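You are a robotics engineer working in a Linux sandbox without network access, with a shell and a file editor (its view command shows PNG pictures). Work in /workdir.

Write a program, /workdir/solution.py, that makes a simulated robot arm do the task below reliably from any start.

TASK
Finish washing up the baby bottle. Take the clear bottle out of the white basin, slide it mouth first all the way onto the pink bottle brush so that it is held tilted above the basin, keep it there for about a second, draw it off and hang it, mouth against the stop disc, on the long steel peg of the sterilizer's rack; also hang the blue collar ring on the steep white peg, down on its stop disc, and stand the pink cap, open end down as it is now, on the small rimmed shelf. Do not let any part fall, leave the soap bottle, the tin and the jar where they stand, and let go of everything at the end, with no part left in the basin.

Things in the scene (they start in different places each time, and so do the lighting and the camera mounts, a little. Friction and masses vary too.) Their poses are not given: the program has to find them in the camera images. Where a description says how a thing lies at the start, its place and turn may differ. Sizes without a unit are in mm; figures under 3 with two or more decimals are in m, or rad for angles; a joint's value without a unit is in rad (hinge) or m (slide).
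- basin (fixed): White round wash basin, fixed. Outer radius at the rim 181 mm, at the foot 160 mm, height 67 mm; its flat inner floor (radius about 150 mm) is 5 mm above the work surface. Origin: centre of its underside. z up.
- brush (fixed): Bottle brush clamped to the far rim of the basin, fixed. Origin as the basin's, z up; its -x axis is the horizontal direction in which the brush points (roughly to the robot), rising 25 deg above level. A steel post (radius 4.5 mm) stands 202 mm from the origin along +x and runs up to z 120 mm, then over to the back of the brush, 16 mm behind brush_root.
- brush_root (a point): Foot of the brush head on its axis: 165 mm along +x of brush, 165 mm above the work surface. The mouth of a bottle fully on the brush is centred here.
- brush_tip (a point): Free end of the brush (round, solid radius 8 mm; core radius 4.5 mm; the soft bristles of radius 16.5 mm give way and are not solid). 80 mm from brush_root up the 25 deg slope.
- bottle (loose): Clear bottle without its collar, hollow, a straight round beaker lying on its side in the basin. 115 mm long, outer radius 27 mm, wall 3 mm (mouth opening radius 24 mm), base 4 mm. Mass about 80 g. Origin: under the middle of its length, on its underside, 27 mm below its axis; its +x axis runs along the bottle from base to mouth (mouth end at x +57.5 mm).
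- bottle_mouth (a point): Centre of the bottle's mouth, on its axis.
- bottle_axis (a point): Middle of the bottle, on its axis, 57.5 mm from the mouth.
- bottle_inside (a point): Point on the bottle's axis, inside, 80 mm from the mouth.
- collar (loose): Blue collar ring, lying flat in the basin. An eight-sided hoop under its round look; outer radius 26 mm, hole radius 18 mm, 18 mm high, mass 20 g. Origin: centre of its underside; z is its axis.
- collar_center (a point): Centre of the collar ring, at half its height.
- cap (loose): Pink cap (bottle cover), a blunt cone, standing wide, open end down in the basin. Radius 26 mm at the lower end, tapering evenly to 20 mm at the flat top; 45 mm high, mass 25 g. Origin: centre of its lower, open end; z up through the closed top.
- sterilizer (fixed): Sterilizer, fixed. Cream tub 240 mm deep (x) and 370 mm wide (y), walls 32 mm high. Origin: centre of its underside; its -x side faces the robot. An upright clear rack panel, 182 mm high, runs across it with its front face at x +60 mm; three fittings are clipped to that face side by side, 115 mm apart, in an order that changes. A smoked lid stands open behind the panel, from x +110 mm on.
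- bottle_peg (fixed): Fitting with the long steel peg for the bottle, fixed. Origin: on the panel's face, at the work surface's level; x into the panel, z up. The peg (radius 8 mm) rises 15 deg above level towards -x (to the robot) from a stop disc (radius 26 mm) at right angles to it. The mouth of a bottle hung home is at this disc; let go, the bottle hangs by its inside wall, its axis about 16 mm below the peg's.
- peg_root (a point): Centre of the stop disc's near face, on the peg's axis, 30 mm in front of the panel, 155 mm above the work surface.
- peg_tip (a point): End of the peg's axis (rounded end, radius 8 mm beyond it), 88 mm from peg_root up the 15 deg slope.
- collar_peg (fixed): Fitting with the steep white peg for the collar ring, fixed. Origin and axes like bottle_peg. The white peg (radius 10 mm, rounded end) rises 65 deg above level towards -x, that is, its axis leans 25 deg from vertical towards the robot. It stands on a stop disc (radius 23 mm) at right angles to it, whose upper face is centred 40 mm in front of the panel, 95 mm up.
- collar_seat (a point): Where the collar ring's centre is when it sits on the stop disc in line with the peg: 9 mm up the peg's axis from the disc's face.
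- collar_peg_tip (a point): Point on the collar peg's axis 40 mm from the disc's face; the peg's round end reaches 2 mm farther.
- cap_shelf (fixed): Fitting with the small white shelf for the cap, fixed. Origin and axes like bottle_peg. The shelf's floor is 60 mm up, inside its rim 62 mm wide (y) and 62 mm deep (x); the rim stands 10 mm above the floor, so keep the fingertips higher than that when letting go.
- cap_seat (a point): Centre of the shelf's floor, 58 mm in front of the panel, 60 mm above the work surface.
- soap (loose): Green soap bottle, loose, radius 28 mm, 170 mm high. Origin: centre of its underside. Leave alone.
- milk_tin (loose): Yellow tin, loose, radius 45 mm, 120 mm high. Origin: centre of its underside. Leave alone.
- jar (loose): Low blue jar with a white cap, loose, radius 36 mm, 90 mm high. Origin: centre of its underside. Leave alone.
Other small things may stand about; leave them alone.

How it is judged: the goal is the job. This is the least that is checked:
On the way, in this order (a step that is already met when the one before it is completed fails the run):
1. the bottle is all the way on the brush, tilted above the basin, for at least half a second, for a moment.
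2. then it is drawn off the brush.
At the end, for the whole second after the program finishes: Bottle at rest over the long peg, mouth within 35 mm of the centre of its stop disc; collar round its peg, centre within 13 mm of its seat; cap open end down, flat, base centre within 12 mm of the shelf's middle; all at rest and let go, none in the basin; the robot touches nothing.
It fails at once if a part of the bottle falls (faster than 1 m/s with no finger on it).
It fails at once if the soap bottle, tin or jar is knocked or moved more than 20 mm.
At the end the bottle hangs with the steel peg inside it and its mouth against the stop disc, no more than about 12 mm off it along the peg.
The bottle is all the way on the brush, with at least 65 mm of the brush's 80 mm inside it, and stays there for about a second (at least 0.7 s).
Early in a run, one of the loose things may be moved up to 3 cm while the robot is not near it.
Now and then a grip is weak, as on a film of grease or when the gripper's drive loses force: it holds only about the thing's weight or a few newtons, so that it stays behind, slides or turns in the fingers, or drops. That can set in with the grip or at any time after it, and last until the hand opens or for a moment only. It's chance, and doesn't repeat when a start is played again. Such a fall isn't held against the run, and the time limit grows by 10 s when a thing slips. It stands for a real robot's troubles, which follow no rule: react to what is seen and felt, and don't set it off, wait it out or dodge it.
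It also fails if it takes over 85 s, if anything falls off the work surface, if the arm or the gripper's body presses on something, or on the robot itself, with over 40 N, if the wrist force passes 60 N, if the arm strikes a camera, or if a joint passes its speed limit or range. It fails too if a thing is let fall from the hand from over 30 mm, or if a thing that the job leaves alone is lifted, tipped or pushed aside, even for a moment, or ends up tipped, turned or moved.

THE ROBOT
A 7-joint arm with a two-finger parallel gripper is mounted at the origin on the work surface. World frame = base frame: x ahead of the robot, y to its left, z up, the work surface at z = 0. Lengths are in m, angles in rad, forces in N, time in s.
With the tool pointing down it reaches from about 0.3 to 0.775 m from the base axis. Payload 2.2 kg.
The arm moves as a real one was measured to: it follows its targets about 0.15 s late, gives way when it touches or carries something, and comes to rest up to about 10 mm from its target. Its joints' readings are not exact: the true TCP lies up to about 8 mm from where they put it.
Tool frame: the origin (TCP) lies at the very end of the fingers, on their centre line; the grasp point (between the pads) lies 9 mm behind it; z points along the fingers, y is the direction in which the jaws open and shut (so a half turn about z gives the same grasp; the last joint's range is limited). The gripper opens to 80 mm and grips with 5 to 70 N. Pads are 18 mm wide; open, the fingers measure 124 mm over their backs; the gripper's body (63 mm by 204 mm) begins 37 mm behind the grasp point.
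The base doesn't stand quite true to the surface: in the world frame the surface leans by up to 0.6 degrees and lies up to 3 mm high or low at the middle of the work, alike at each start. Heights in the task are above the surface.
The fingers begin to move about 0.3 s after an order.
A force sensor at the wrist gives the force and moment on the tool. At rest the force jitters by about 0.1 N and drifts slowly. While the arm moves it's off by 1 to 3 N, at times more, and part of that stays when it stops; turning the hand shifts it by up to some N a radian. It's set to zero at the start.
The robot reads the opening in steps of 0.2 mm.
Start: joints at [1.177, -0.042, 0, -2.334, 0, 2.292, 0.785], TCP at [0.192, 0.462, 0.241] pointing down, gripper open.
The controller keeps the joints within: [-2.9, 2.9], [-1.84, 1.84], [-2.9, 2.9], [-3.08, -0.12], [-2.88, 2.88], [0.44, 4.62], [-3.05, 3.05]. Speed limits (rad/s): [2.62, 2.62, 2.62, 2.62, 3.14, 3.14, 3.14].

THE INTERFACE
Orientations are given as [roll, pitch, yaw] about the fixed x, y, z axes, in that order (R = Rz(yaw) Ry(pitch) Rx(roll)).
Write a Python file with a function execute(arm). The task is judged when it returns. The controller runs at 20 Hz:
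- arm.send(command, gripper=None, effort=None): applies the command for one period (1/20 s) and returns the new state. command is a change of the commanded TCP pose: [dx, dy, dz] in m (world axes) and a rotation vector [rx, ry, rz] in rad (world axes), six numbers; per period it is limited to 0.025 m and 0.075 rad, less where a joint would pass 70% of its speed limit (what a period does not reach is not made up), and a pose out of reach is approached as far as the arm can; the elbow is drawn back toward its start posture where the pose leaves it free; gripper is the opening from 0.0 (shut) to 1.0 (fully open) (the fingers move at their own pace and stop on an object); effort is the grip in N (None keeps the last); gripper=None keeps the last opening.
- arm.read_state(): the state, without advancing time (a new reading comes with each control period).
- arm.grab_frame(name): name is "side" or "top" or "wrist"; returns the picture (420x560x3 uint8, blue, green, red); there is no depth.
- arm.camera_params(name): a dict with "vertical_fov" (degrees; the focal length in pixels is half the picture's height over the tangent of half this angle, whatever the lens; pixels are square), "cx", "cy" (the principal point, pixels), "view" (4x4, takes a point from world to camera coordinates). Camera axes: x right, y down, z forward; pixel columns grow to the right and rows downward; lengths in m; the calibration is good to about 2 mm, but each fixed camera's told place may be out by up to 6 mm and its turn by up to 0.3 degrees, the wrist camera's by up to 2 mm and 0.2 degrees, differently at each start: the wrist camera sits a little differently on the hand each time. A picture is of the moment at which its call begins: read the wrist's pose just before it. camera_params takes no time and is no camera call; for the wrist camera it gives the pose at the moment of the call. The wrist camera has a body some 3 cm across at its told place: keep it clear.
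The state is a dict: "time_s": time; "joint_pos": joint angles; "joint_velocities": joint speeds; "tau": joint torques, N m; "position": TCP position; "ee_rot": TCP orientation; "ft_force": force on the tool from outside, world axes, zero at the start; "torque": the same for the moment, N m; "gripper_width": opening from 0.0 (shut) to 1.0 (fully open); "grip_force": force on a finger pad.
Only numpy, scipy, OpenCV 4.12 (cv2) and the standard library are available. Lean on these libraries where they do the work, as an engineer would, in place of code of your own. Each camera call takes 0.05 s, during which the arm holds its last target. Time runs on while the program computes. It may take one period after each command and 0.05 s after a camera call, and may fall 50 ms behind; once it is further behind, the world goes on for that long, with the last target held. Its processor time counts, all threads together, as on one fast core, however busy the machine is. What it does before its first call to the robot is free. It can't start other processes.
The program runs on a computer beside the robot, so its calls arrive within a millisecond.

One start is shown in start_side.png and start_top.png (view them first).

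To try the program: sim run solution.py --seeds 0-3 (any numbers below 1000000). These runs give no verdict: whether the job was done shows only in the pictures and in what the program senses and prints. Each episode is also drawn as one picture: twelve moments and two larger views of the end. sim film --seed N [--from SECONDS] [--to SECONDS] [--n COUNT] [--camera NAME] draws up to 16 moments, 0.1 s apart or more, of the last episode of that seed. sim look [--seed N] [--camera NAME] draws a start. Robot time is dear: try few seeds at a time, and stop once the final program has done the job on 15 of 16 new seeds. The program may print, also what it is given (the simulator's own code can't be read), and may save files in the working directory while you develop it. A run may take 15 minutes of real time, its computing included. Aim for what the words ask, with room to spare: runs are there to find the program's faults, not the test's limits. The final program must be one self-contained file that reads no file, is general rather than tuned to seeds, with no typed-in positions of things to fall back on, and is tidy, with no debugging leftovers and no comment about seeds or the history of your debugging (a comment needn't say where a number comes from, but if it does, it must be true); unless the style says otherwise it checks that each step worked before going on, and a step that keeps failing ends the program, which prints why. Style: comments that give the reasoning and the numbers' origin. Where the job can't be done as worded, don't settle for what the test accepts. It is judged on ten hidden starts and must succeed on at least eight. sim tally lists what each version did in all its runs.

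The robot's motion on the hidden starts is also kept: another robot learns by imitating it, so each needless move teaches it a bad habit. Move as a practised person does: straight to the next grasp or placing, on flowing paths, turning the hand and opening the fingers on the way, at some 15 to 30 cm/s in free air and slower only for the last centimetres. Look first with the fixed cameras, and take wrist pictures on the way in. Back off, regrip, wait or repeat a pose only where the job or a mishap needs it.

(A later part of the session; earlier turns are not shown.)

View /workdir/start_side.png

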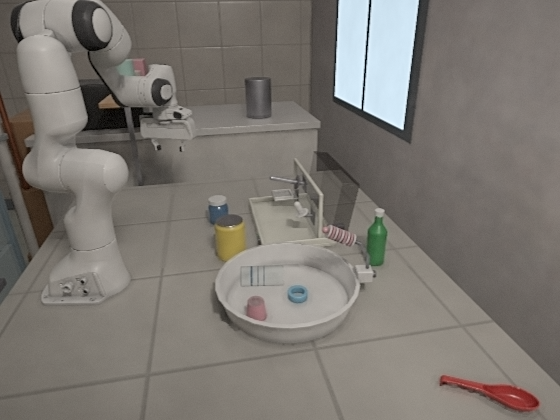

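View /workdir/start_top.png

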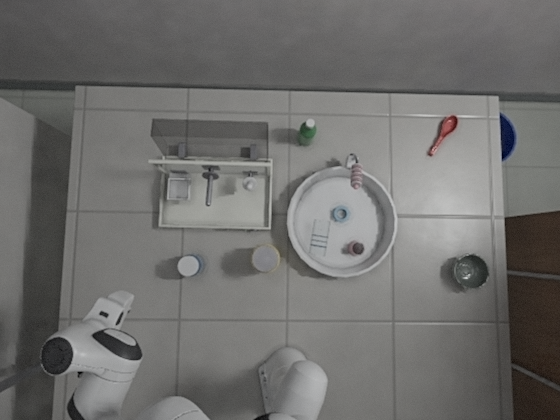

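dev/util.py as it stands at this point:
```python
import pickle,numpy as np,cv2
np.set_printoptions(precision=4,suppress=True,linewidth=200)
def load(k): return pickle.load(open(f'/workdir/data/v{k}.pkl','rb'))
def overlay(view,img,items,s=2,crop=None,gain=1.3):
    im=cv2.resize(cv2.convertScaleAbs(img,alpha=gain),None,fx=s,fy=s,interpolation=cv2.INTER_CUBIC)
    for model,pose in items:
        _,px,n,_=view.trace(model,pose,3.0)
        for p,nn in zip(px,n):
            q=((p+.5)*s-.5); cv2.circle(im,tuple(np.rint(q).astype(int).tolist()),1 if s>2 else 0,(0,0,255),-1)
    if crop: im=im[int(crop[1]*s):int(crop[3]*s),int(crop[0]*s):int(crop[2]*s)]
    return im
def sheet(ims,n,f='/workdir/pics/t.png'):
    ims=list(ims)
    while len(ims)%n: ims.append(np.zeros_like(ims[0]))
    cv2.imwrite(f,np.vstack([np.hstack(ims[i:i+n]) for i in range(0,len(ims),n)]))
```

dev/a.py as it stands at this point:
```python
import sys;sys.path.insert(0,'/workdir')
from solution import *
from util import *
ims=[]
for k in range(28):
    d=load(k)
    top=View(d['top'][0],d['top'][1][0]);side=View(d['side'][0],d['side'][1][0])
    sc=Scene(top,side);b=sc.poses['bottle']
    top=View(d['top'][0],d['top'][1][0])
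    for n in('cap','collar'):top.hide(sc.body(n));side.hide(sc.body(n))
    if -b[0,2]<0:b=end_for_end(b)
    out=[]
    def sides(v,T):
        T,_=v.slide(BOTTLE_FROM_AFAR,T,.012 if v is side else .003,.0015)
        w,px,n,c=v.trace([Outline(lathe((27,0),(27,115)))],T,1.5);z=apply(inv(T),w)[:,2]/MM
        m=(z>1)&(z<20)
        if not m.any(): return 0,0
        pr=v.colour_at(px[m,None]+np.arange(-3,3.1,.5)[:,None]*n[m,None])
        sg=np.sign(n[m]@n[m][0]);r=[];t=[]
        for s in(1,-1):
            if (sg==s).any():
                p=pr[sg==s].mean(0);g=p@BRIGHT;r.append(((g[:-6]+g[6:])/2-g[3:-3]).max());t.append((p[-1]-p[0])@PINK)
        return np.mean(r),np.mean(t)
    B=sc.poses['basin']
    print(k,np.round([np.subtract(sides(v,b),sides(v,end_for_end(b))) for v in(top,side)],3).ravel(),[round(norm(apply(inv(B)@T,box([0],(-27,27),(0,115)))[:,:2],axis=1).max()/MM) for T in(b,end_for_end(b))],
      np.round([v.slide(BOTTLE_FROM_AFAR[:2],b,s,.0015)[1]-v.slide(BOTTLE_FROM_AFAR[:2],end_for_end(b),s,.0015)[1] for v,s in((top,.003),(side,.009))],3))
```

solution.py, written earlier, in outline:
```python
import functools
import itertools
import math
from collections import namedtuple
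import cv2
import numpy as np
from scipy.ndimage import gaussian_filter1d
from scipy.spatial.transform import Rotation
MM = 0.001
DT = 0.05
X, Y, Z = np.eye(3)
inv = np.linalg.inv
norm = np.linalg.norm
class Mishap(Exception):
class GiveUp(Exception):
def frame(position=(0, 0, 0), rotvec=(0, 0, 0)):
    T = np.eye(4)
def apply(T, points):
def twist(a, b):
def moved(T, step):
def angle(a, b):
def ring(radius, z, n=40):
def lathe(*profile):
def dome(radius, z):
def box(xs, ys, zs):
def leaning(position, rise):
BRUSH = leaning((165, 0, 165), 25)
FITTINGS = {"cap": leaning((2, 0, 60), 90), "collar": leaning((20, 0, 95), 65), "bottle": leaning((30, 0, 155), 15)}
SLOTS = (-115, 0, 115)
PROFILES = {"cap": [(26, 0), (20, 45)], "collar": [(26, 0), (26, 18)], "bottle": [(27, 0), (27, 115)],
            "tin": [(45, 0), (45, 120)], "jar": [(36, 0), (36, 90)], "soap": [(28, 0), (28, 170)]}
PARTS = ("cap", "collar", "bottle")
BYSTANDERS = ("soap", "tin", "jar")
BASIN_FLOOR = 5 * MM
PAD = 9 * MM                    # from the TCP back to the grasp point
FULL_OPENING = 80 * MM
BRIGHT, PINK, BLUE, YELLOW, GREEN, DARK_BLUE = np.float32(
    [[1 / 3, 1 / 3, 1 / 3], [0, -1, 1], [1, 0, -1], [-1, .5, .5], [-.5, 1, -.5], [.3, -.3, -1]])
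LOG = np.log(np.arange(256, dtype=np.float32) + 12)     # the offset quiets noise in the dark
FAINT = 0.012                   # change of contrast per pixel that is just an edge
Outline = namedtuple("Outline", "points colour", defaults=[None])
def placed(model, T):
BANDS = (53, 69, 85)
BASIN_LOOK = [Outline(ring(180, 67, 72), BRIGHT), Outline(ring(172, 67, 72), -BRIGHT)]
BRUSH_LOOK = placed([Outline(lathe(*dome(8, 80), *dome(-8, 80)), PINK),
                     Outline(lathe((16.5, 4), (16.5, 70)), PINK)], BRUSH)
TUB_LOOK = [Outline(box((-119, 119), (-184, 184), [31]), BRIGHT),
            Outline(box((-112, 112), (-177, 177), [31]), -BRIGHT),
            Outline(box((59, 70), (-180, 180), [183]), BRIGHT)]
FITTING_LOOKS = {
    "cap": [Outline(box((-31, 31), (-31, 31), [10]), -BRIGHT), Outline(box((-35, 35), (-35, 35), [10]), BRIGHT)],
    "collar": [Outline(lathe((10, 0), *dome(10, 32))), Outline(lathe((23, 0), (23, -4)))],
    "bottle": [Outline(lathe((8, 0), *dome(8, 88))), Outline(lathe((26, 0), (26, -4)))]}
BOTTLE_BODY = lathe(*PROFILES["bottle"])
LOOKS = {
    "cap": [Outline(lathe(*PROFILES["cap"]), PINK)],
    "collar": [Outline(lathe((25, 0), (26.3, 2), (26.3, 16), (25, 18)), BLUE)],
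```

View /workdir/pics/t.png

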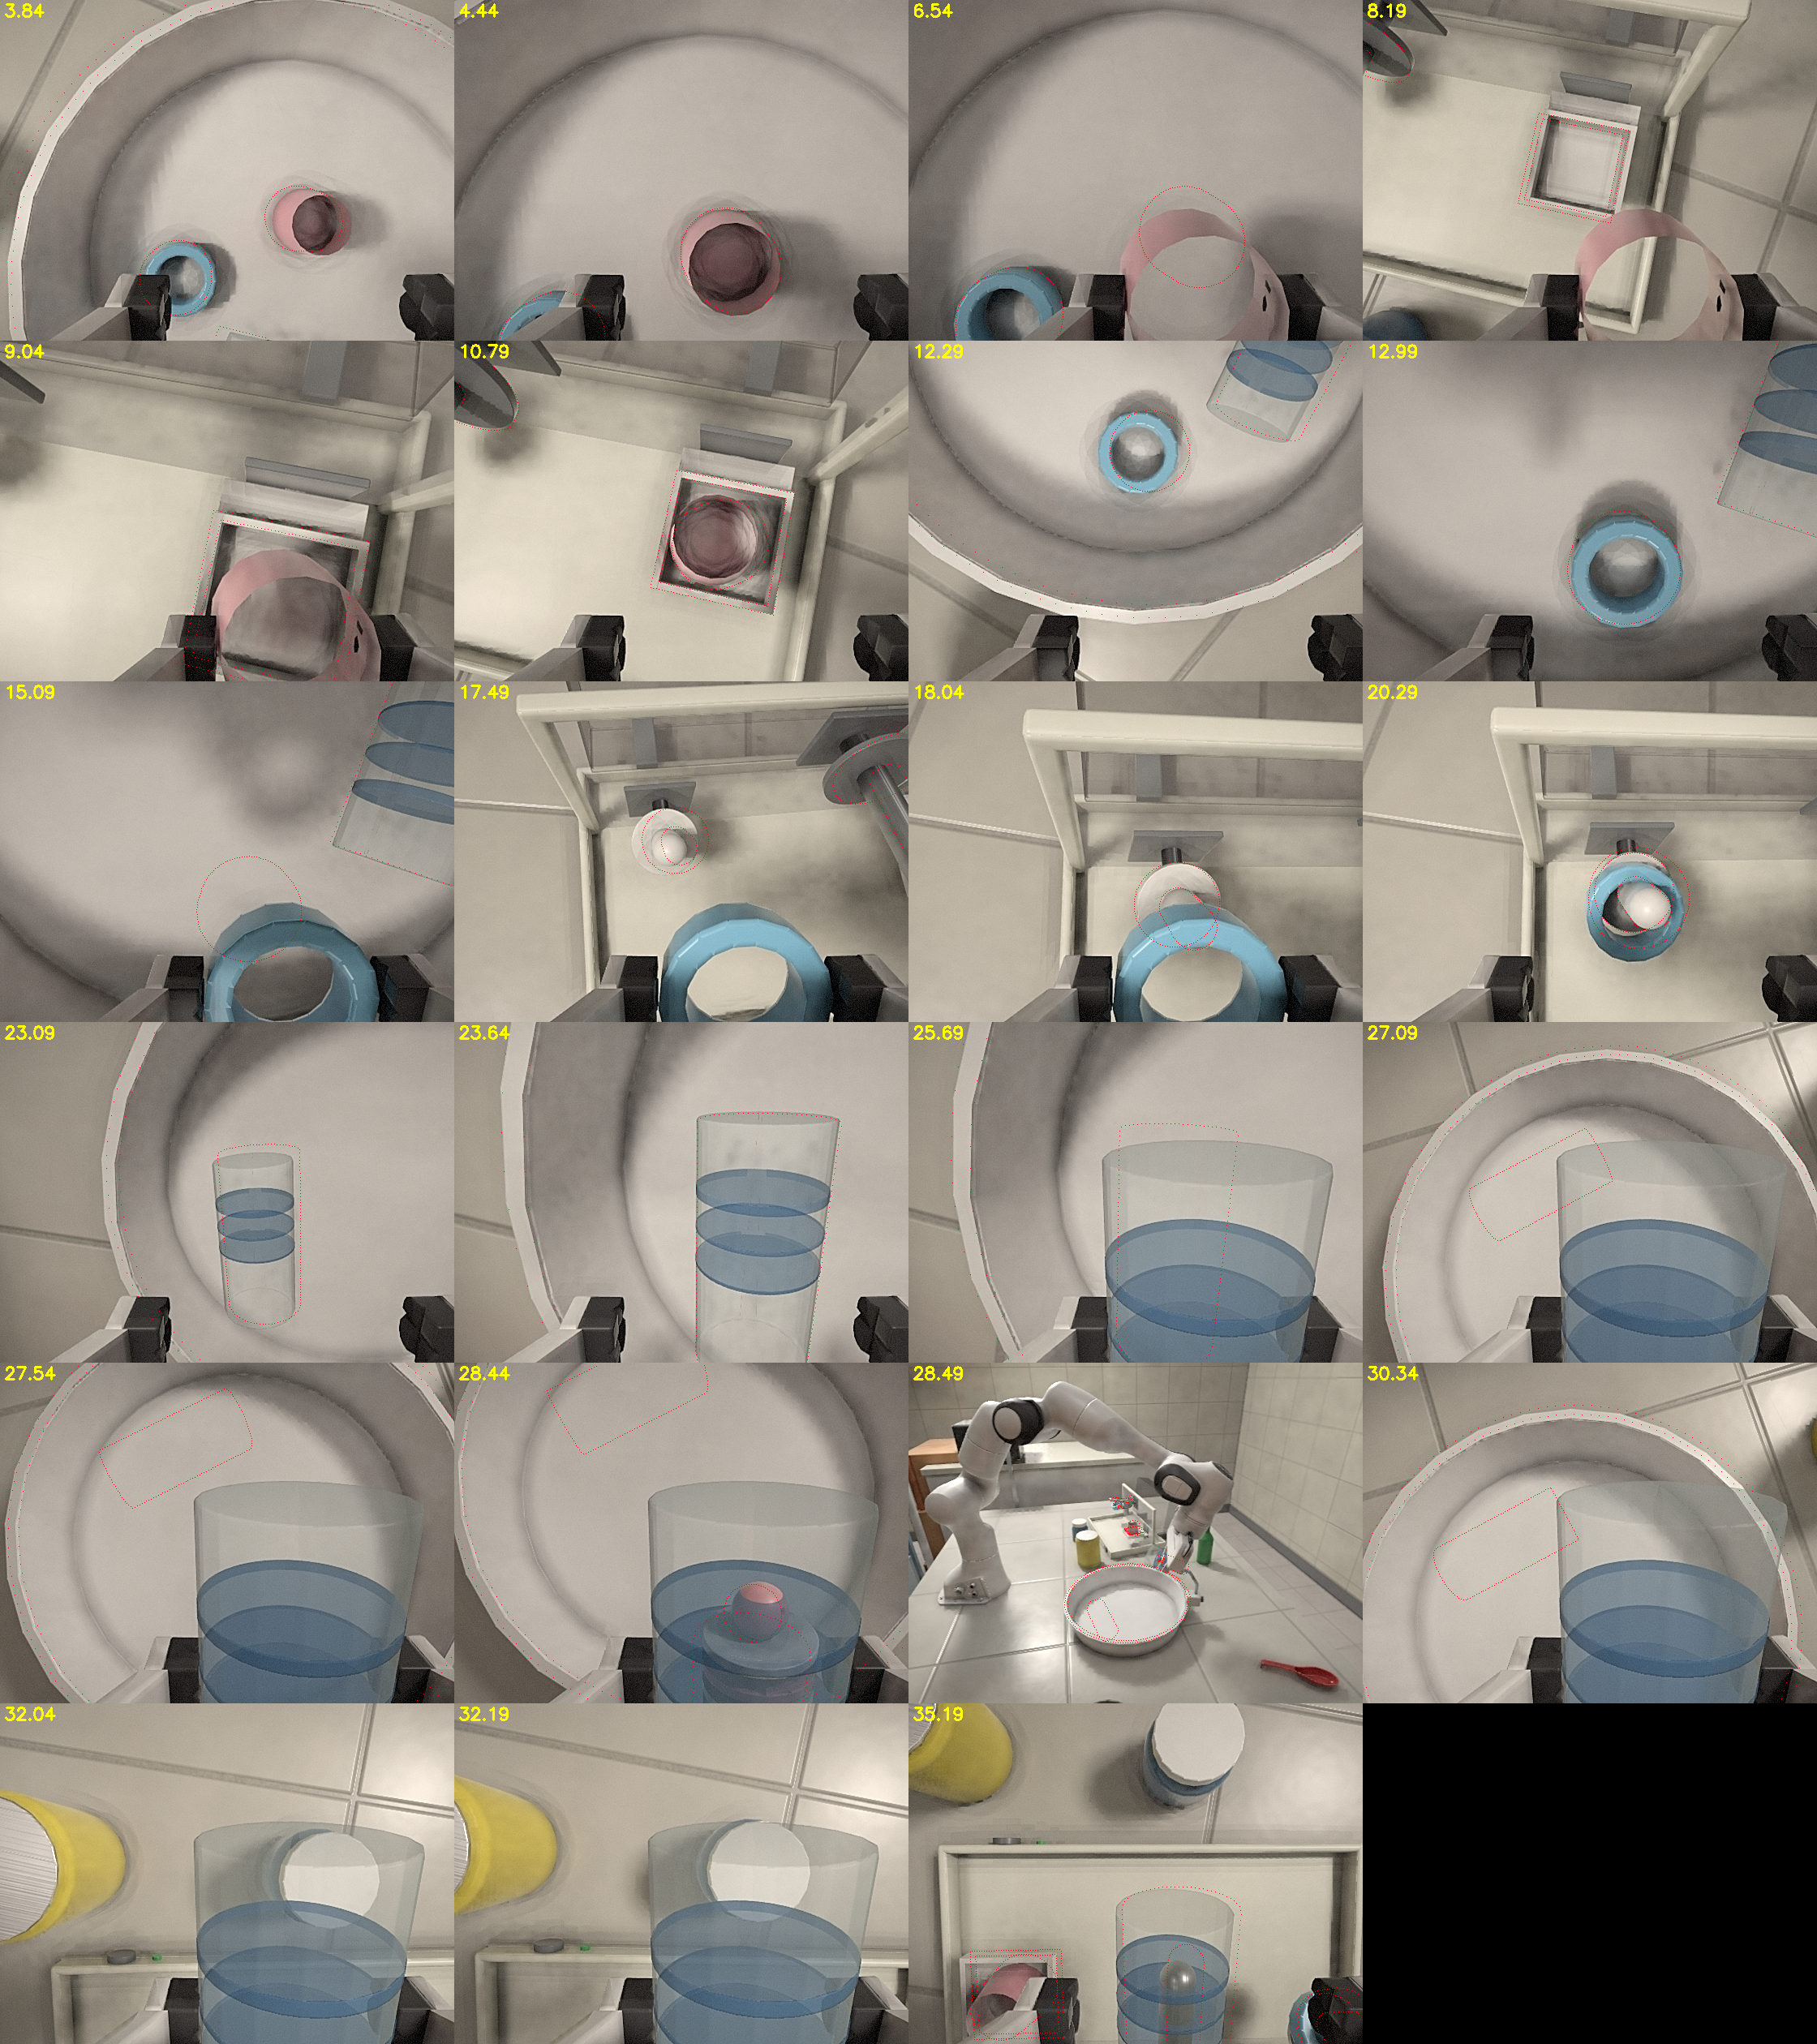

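```bash
cd /workdir; cat > dev/idn.py <<'E'
import sys;sys.path.insert(0,'/workdir')
from solution import *
from util import *
from scipy.optimize import least_squares
Q0=np.array([1.177,-0.042,0,-2.334,0,2.292,0.785])
TOOL=frame(Z*.2192,-Z*np.pi/4)
def fkj(q):
    T=np.eye(4);zs=[];os=[]
    for l,a in zip(LINKS,q):
        c,s=math.cos(a),math.sin(a);T=T@l@np.array([[c,-s,0,0],[s,c,0,0],[0,0,1,0],[0,0,0,1]]);zs.append(T[:3,2]);os.append(T[:3,3])
    T=T@TOOL;zs=np.array(zs);return T,np.vstack([np.cross(zs,T[:3,3]-np.array(os)).T,zs.T])
def ikstep(q,step,k,it=3):
    T,J=fkj(q);goal=moved(T,step)
    q=q+k*(np.eye(7)-np.linalg.pinv(J)@J)@(Q0-q)
    for _ in range(it):
        T,J=fkj(q);q=q+J.T@np.linalg.solve(J@J.T+1e-5*np.eye(6),twist(T,goal))
    return q
if __name__=='__main__':
  d=pickle.load(open(f'/workdir/data/r{sys.argv[1]}.pkl','rb'));L=d['log']
  q=np.array([l[1]['joint_pos'] for l in L]);qd=np.array([l[1]['joint_velocities'] for l in L]);t=np.array([l[1]['time_s'] for l in L]);tau=np.array([l[1]['tau'] for l in L])
  still=[i for i in range(3,len(L)) if np.abs(qd[i-2:i+1]).max()<.06]
  for k in(0,.01,.02,.05,.1,.2):
    qt=[Q0]
    for l in L: qt.append(ikstep(qt[-1],l[0],k))
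    qt=np.array(qt[1:]);qdd=np.gradient(qd,t,axis=0)
    r=[];X_=[]
    for j in range(7):
        A=np.c_[qd[:,j],qdd[:,j],np.tanh(qd[:,j]/.02),np.ones(len(t))];x=np.linalg.lstsq(A,(qt-q)[:,j],rcond=None)[0];r.append(np.std(A@x-(qt-q)[:,j]));X_.append(x)
    print(k,np.array(r));
    if k in(.02,.05): print(np.array(X_).T)
  S=frame(L[0][1]['position'],Rotation.from_euler('xyz',L[0][1]['ee_rot']).as_rotvec())
  for i,l in enumerate(L):
    S=moved(S,l[0])
    if i in still[::3]: print('%.2f'%t[i],twist(fkj(q[i])[0],S)/MM,(qt-q)[i])
E
python3 dev/idn.py 0
```

```text
0 [0.3091 0.044  0.3053 0.0207 0.1603 0.074  0.0939]
0.01 [0.8046 0.5507 0.699  0.0382 0.4516 0.1587 0.304 ]
0.02 [0.7758 0.5676 0.6697 0.0432 0.4986 0.1824 0.335 ]
[[ 0.5467  0.1834  0.218   0.1873  0.214   0.0712  0.0997]
 [ 0.035   0.077   0.0505  0.0167  0.0696  0.0147  0.0531]
 [-0.0593 -0.0108 -0.163   0.0188 -0.0678  0.0835  0.1001]
 [ 0.8385 -0.4509 -0.782   0.0058 -0.3488 -0.1338  0.2518]]
0.05 [0.8875 0.7659 0.8047 0.0626 0.9365 0.232  0.6405]
[[ 0.7523  0.1169  0.0977  0.2126  0.0782 -0.0478  0.4226]
 [ 0.0396  0.1976  0.0799  0.0219  0.0582  0.0212  0.0605]
 [-0.0641 -0.0282 -0.0387  0.0089 -0.0267  0.1298 -0.0601]
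 [ 1.1378 -0.2675 -1.033  -0.0037  0.0067 -0.1141  0.0195]]
0.1 [1.1222 0.8015 1.0458 0.0754 0.9893 0.2443 0.661 ]
0.2 [1.117  0.8058 1.039  0.0821 1.0389 0.2485 0.7021]
5.44 [  5.1854  -3.6377  -4.828   -2.4765 -16.9648 -21.1661] [-0.3617 -0.3129  0.2159  0.1482 -1.1819 -0.244   0.8816]
5.59 [  6.6264  -2.6542  -3.1954  -5.8337 -21.5372 -14.8066] [-0.3903 -0.3433  0.2455  0.1524 -1.2308 -0.2755  0.9026]
5.74 [  6.8153  -2.9276  -1.7713  -9.2504 -25.513   -9.6942] [-0.4123 -0.3637  0.2658  0.1539 -1.2644 -0.297   0.9135]
5.89 [  5.1372  -4.0369   0.2931 -12.655  -24.3193  -5.6191] [-0.4309 -0.3721  0.281   0.1505 -1.2819 -0.3153  0.9161]
28.34 [ -7.4147  -0.611    8.3357   4.9075  16.5702 -12.359 ] [ 2.1833 -1.7802 -1.629   0.0716 -0.9824 -0.4186  0.5711]
28.59 [ -8.4757  -0.7331   7.0284   1.6188  18.9654 -12.2715] [ 2.1865 -1.7783 -1.6362  0.0664 -0.9821 -0.415   0.5712]
28.74 [ -8.7807  -1.2694   6.5861  -1.5202  18.9634 -11.4924] [ 2.187  -1.7767 -1.6397  0.064  -0.983  -0.4127  0.5706]
28.89 [-8.8707 -1.5176  6.2225 -4.7674 18.8791 -9.126 ] [ 2.1889 -1.7754 -1.6436  0.0617 -0.9842 -0.4105  0.5692]
29.04 [-9.0158 -1.8988  5.9145 -8.0798 18.7495 -6.7532] [ 2.191  -1.7739 -1.648   0.0595 -0.9851 -0.4086  0.5672]
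29.19 [-15.277   -0.318   13.4791 -13.4965   8.5619  -6.5774] [ 2.1608 -1.7562 -1.6339  0.0184 -0.975  -0.3997  0.5752]
33.99 [-9.6668  3.4986  4.1471 11.0355 18.2585  5.4146] [ 2.2062 -1.5183 -1.9411  0.0579 -0.9529 -0.3751  0.608 ]
34.14 [-7.4609  3.4767 10.4774 16.176  13.7179  9.6557] [ 2.1962 -1.5127 -1.9257  0.0624 -0.9504 -0.3792  0.6012]
```

```bash
cd /workdir; cat > dev/a.py <<'E'
from idn import *
d=pickle.load(open(f'/workdir/data/r0.pkl','rb'));L=d['log']
q=np.array([l[1]['joint_pos'] for l in L]);qd=np.array([l[1]['joint_velocities'] for l in L]);t=np.array([l[1]['time_s'] for l in L])
A=[];b=[];p=np.eye(7)[0]-np.eye(7)[2]
for i in range(len(L)):
    J=fkj(q[i])[1];n=np.linalg.svd(J)[2][-1];n*=np.sign(n@p)
    A.append(n*(Q0-q[i]));b.append(n@qd[i])
    if i%15==0: print('%.1f'%t[i],q[i].round(2),n.round(2),'%.3f %.3f'%(b[-1],A[-1].sum()))
A=np.array(A);b=np.array(b);x=np.linalg.lstsq(A,b,rcond=None)[0];print(x,np.std(b),np.std(A@x-b))
E
python3 dev/a.py
```

```text
0.9 [ 1.18 -0.04  0.   -2.34 -0.    2.29  0.79] [ 0.71  0.   -0.71  0.   -0.04 -0.    0.03] -0.003 0.000
1.7 [ 1.05 -0.31 -0.08 -2.7  -0.1   2.44  0.79] [ 0.64 -0.01 -0.66  0.01 -0.32 -0.02  0.23] -0.008 -0.006
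2.4 [ 0.68 -0.58 -0.3  -3.   -0.33  2.62  0.64] [ 0.43 -0.06 -0.57  0.03 -0.58 -0.08  0.39] 0.023 -0.067
3.2 [ 0.45 -0.45 -0.78 -2.94 -0.4   2.85  0.26] [ 0.34 -0.12 -0.49  0.04 -0.65 -0.08  0.45] -0.044 -0.135
4.0 [ 1.2  -0.35 -1.78 -2.6  -0.01  2.91 -0.24] [ 0.14  0.23 -0.01 -0.    0.78  0.   -0.57] 0.102 -0.525
4.8 [ 1.76 -0.6  -2.39 -2.44 -0.11  3.06 -0.25] [ 0.2   0.11 -0.06 -0.02  0.77  0.02 -0.59] 0.003 -0.747
5.5 [ 1.83 -0.64 -2.47 -2.42 -0.11  3.11 -0.27] [ 0.15  0.08 -0.01 -0.02  0.77  0.01 -0.61] 0.033 -0.665
6.3 [ 1.81 -0.59 -2.43 -2.43 -0.05  3.11 -0.28] [ 0.16  0.08 -0.02 -0.01  0.77  0.01 -0.61] 0.081 -0.726
7.1 [ 0.99 -0.34 -1.44 -2.7   0.17  2.94 -0.24] [ 0.06 -0.2  -0.21 -0.02 -0.77  0.04  0.56] -0.156 0.325
7.8 [ 0.93 -0.16 -0.88 -2.69  0.34  2.99  0.14] [ 0.47 -0.1  -0.56 -0.03 -0.54  0.05  0.4 ] -0.269 0.008
8.6 [ 0.82  0.18 -0.45 -2.44  0.78  2.98  0.05] [ 0.65  0.07 -0.62  0.05  0.35 -0.09 -0.25] -0.404 -0.457
9.4 [ 0.33  0.42  0.12 -2.26  1.29  3.16 -0.42] [ 0.57 -0.01 -0.57  0.08  0.46 -0.2  -0.31] -0.414 -0.244
10.2 [ 0.22  0.45  0.25 -2.26  1.25  3.21 -0.42] [ 0.48 -0.03 -0.48  0.11  0.56 -0.18 -0.42] -0.258 -0.463
11.0 [ 0.32 -0.    0.04 -2.61  0.7   3.03  0.12] [ 0.71 -0.   -0.71 -0.   -0.01  0.    0.  ] 0.209 0.641
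11.7 [-0.07 -0.24  0.03 -2.86  0.19  2.86  0.96] [ 0.54 -0.   -0.64 -0.01 -0.45  0.03  0.31] 0.001 0.699
12.5 [-0.67 -0.16  0.23 -2.89 -0.31  2.87  1.7 ] [ 0.59  0.03 -0.68  0.02 -0.36 -0.03  0.25] 0.166 0.933
13.3 [-0.5   0.28 -0.01 -2.64 -0.87  3.03  2.17] [ 0.6  -0.02 -0.52 -0.07  0.48  0.13 -0.35] 0.275 1.794
14.1 [-0.29  0.39 -0.24 -2.6  -0.91  3.13  2.24] [ 0.44  0.01 -0.34 -0.1   0.64  0.13 -0.5 ] 0.097 1.737
14.8 [-0.29  0.32 -0.22 -2.64 -0.74  3.11  2.08] [ 0.45  0.01 -0.34 -0.09  0.65  0.1  -0.5 ] 0.364 1.604
15.6 [-0.21 -0.39 -0.01 -2.97 -0.23  2.75  1.65] [ 0.46  0.01 -0.6   0.02 -0.54 -0.05  0.36] 0.030 0.236
16.4 [ 0.06 -0.5   0.29 -2.96 -0.2   2.82  1.76] [ 0.36  0.06 -0.52  0.02 -0.64 -0.04  0.43] 0.043 0.065
17.1 [-0.22 -0.11  0.88 -2.56 -0.86  2.77  2.31] [ 0.68  0.1  -0.68  0.03 -0.21 -0.09  0.14] 0.384 1.204
17.9 [ 0.17  0.43  0.62 -2.08 -1.39  2.51  2.45] [ 0.6  -0.18 -0.68 -0.02  0.25  0.27 -0.06] 0.448 1.515
18.7 [ 0.37  0.54  0.34 -1.98 -1.47  2.61  2.54] [ 0.6  -0.11 -0.69 -0.01  0.27  0.28 -0.04] 0.335 1.165
19.5 [ 0.5   0.56  0.19 -1.95 -1.44  2.67  2.56] [ 0.6  -0.07 -0.68 -0.02  0.29  0.28 -0.06] 0.268 0.994
20.2 [ 0.61  0.37  0.12 -2.09 -1.29  2.69  2.46] [ 0.64 -0.03 -0.7  -0.02  0.23  0.2  -0.09] 0.243 0.838
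21.0 [ 0.57 -0.1   0.01 -2.54 -0.75  2.76  1.52] [ 0.7   0.   -0.7   0.01 -0.12 -0.05  0.09] -0.015 0.297
21.8 [ 0.56 -0.43 -0.39 -2.78 -0.43  2.59  0.37] [ 0.56 -0.08 -0.6   0.03 -0.45 -0.1   0.32] -0.150 0.064
22.5 [ 0.36 -0.47 -0.7  -2.72 -0.43  2.35 -0.62] [ 0.56 -0.2  -0.58  0.03 -0.43 -0.13  0.32] -0.319 0.249
23.3 [ 0.19  0.14 -0.81 -2.5   0.01  2.5  -1.6 ] [ 0.69  0.1  -0.66  0.    0.23 -0.   -0.17] -0.284 -0.283
24.1 [-0.1   0.37 -0.49 -2.48  0.2   2.7  -1.73] [ 0.58  0.12 -0.5   0.02  0.52 -0.05 -0.37] -0.262 -0.568
24.9 [-0.2   0.41 -0.39 -2.47  0.18  2.75 -1.72] [ 0.55  0.1  -0.46  0.02  0.56 -0.04 -0.4 ] -0.154 -0.559
25.6 [-0.22  0.22 -0.39 -2.49  0.01  2.6  -1.61] [ 0.67  0.06 -0.63  0.    0.31 -0.   -0.22] -0.215 0.148
26.4 [-0.26 -0.02 -0.3  -2.3  -0.13  2.03 -1.92] [ 0.71 -0.   -0.71  0.   -0.01 -0.    0.01] -0.166 0.831
27.2 [-0.32  0.29 -0.17 -1.91 -0.03  1.78 -2.56] [ 0.66  0.03 -0.71 -0.    0.18  0.01 -0.14] -0.052 0.392
28.0 [-0.35  0.58 -0.12 -1.55 -0.01  1.69 -2.53] [ 0.57  0.04 -0.71 -0.    0.34  0.   -0.23] -0.047 0.017
28.9 [-0.37  0.59 -0.11 -1.52 -0.01  1.68 -2.52] [ 0.56  0.03 -0.71 -0.    0.35  0.   -0.23] -0.023 0.021
29.6 [-0.38  0.46 -0.1  -1.68 -0.04  1.69 -2.51] [ 0.61  0.03 -0.72 -0.    0.27  0.01 -0.2 ] -0.027 0.232
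30.4 [-0.36  0.08 -0.02 -2.17 -0.03  1.87 -2.44] [ 0.7   0.   -0.71 -0.    0.05  0.   -0.05] -0.046 0.915
31.2 [-0.15 -0.13  0.16 -2.45  0.07  2.03 -2.31] [ 0.7   0.01 -0.7  -0.   -0.09  0.01  0.08] 0.079 1.294
31.9 [ 0.15 -0.07  0.34 -2.43  0.15  2.15 -2.09] [ 0.71  0.02 -0.7  -0.   -0.06  0.01  0.05] 0.169 1.113
32.8 [ 0.26  0.29  0.28 -2.1   0.02  2.16 -2.02] [ 0.66 -0.05 -0.69  0.    0.24 -0.   -0.17] 0.139 0.338
33.5 [ 0.31  0.4   0.21 -1.94  0.    2.12 -2.02] [ 0.63 -0.05 -0.68  0.    0.31 -0.   -0.21] 0.070 0.108
34.3 [ 0.34  0.41  0.17 -1.93  0.03  2.11 -2.03] [ 0.63 -0.04 -0.68  0.    0.31 -0.01 -0.21] 0.054 0.057
35.0 [ 0.37  0.22  0.16 -2.01  0.08  1.97 -2.04] [ 0.67 -0.02 -0.71  0.    0.16 -0.01 -0.12] 0.064 0.307
[-0.0006  0.438   0.4893  4.8218  1.0151  2.2402  0.0117] 0.19822288887489334 0.08364192589216149
```

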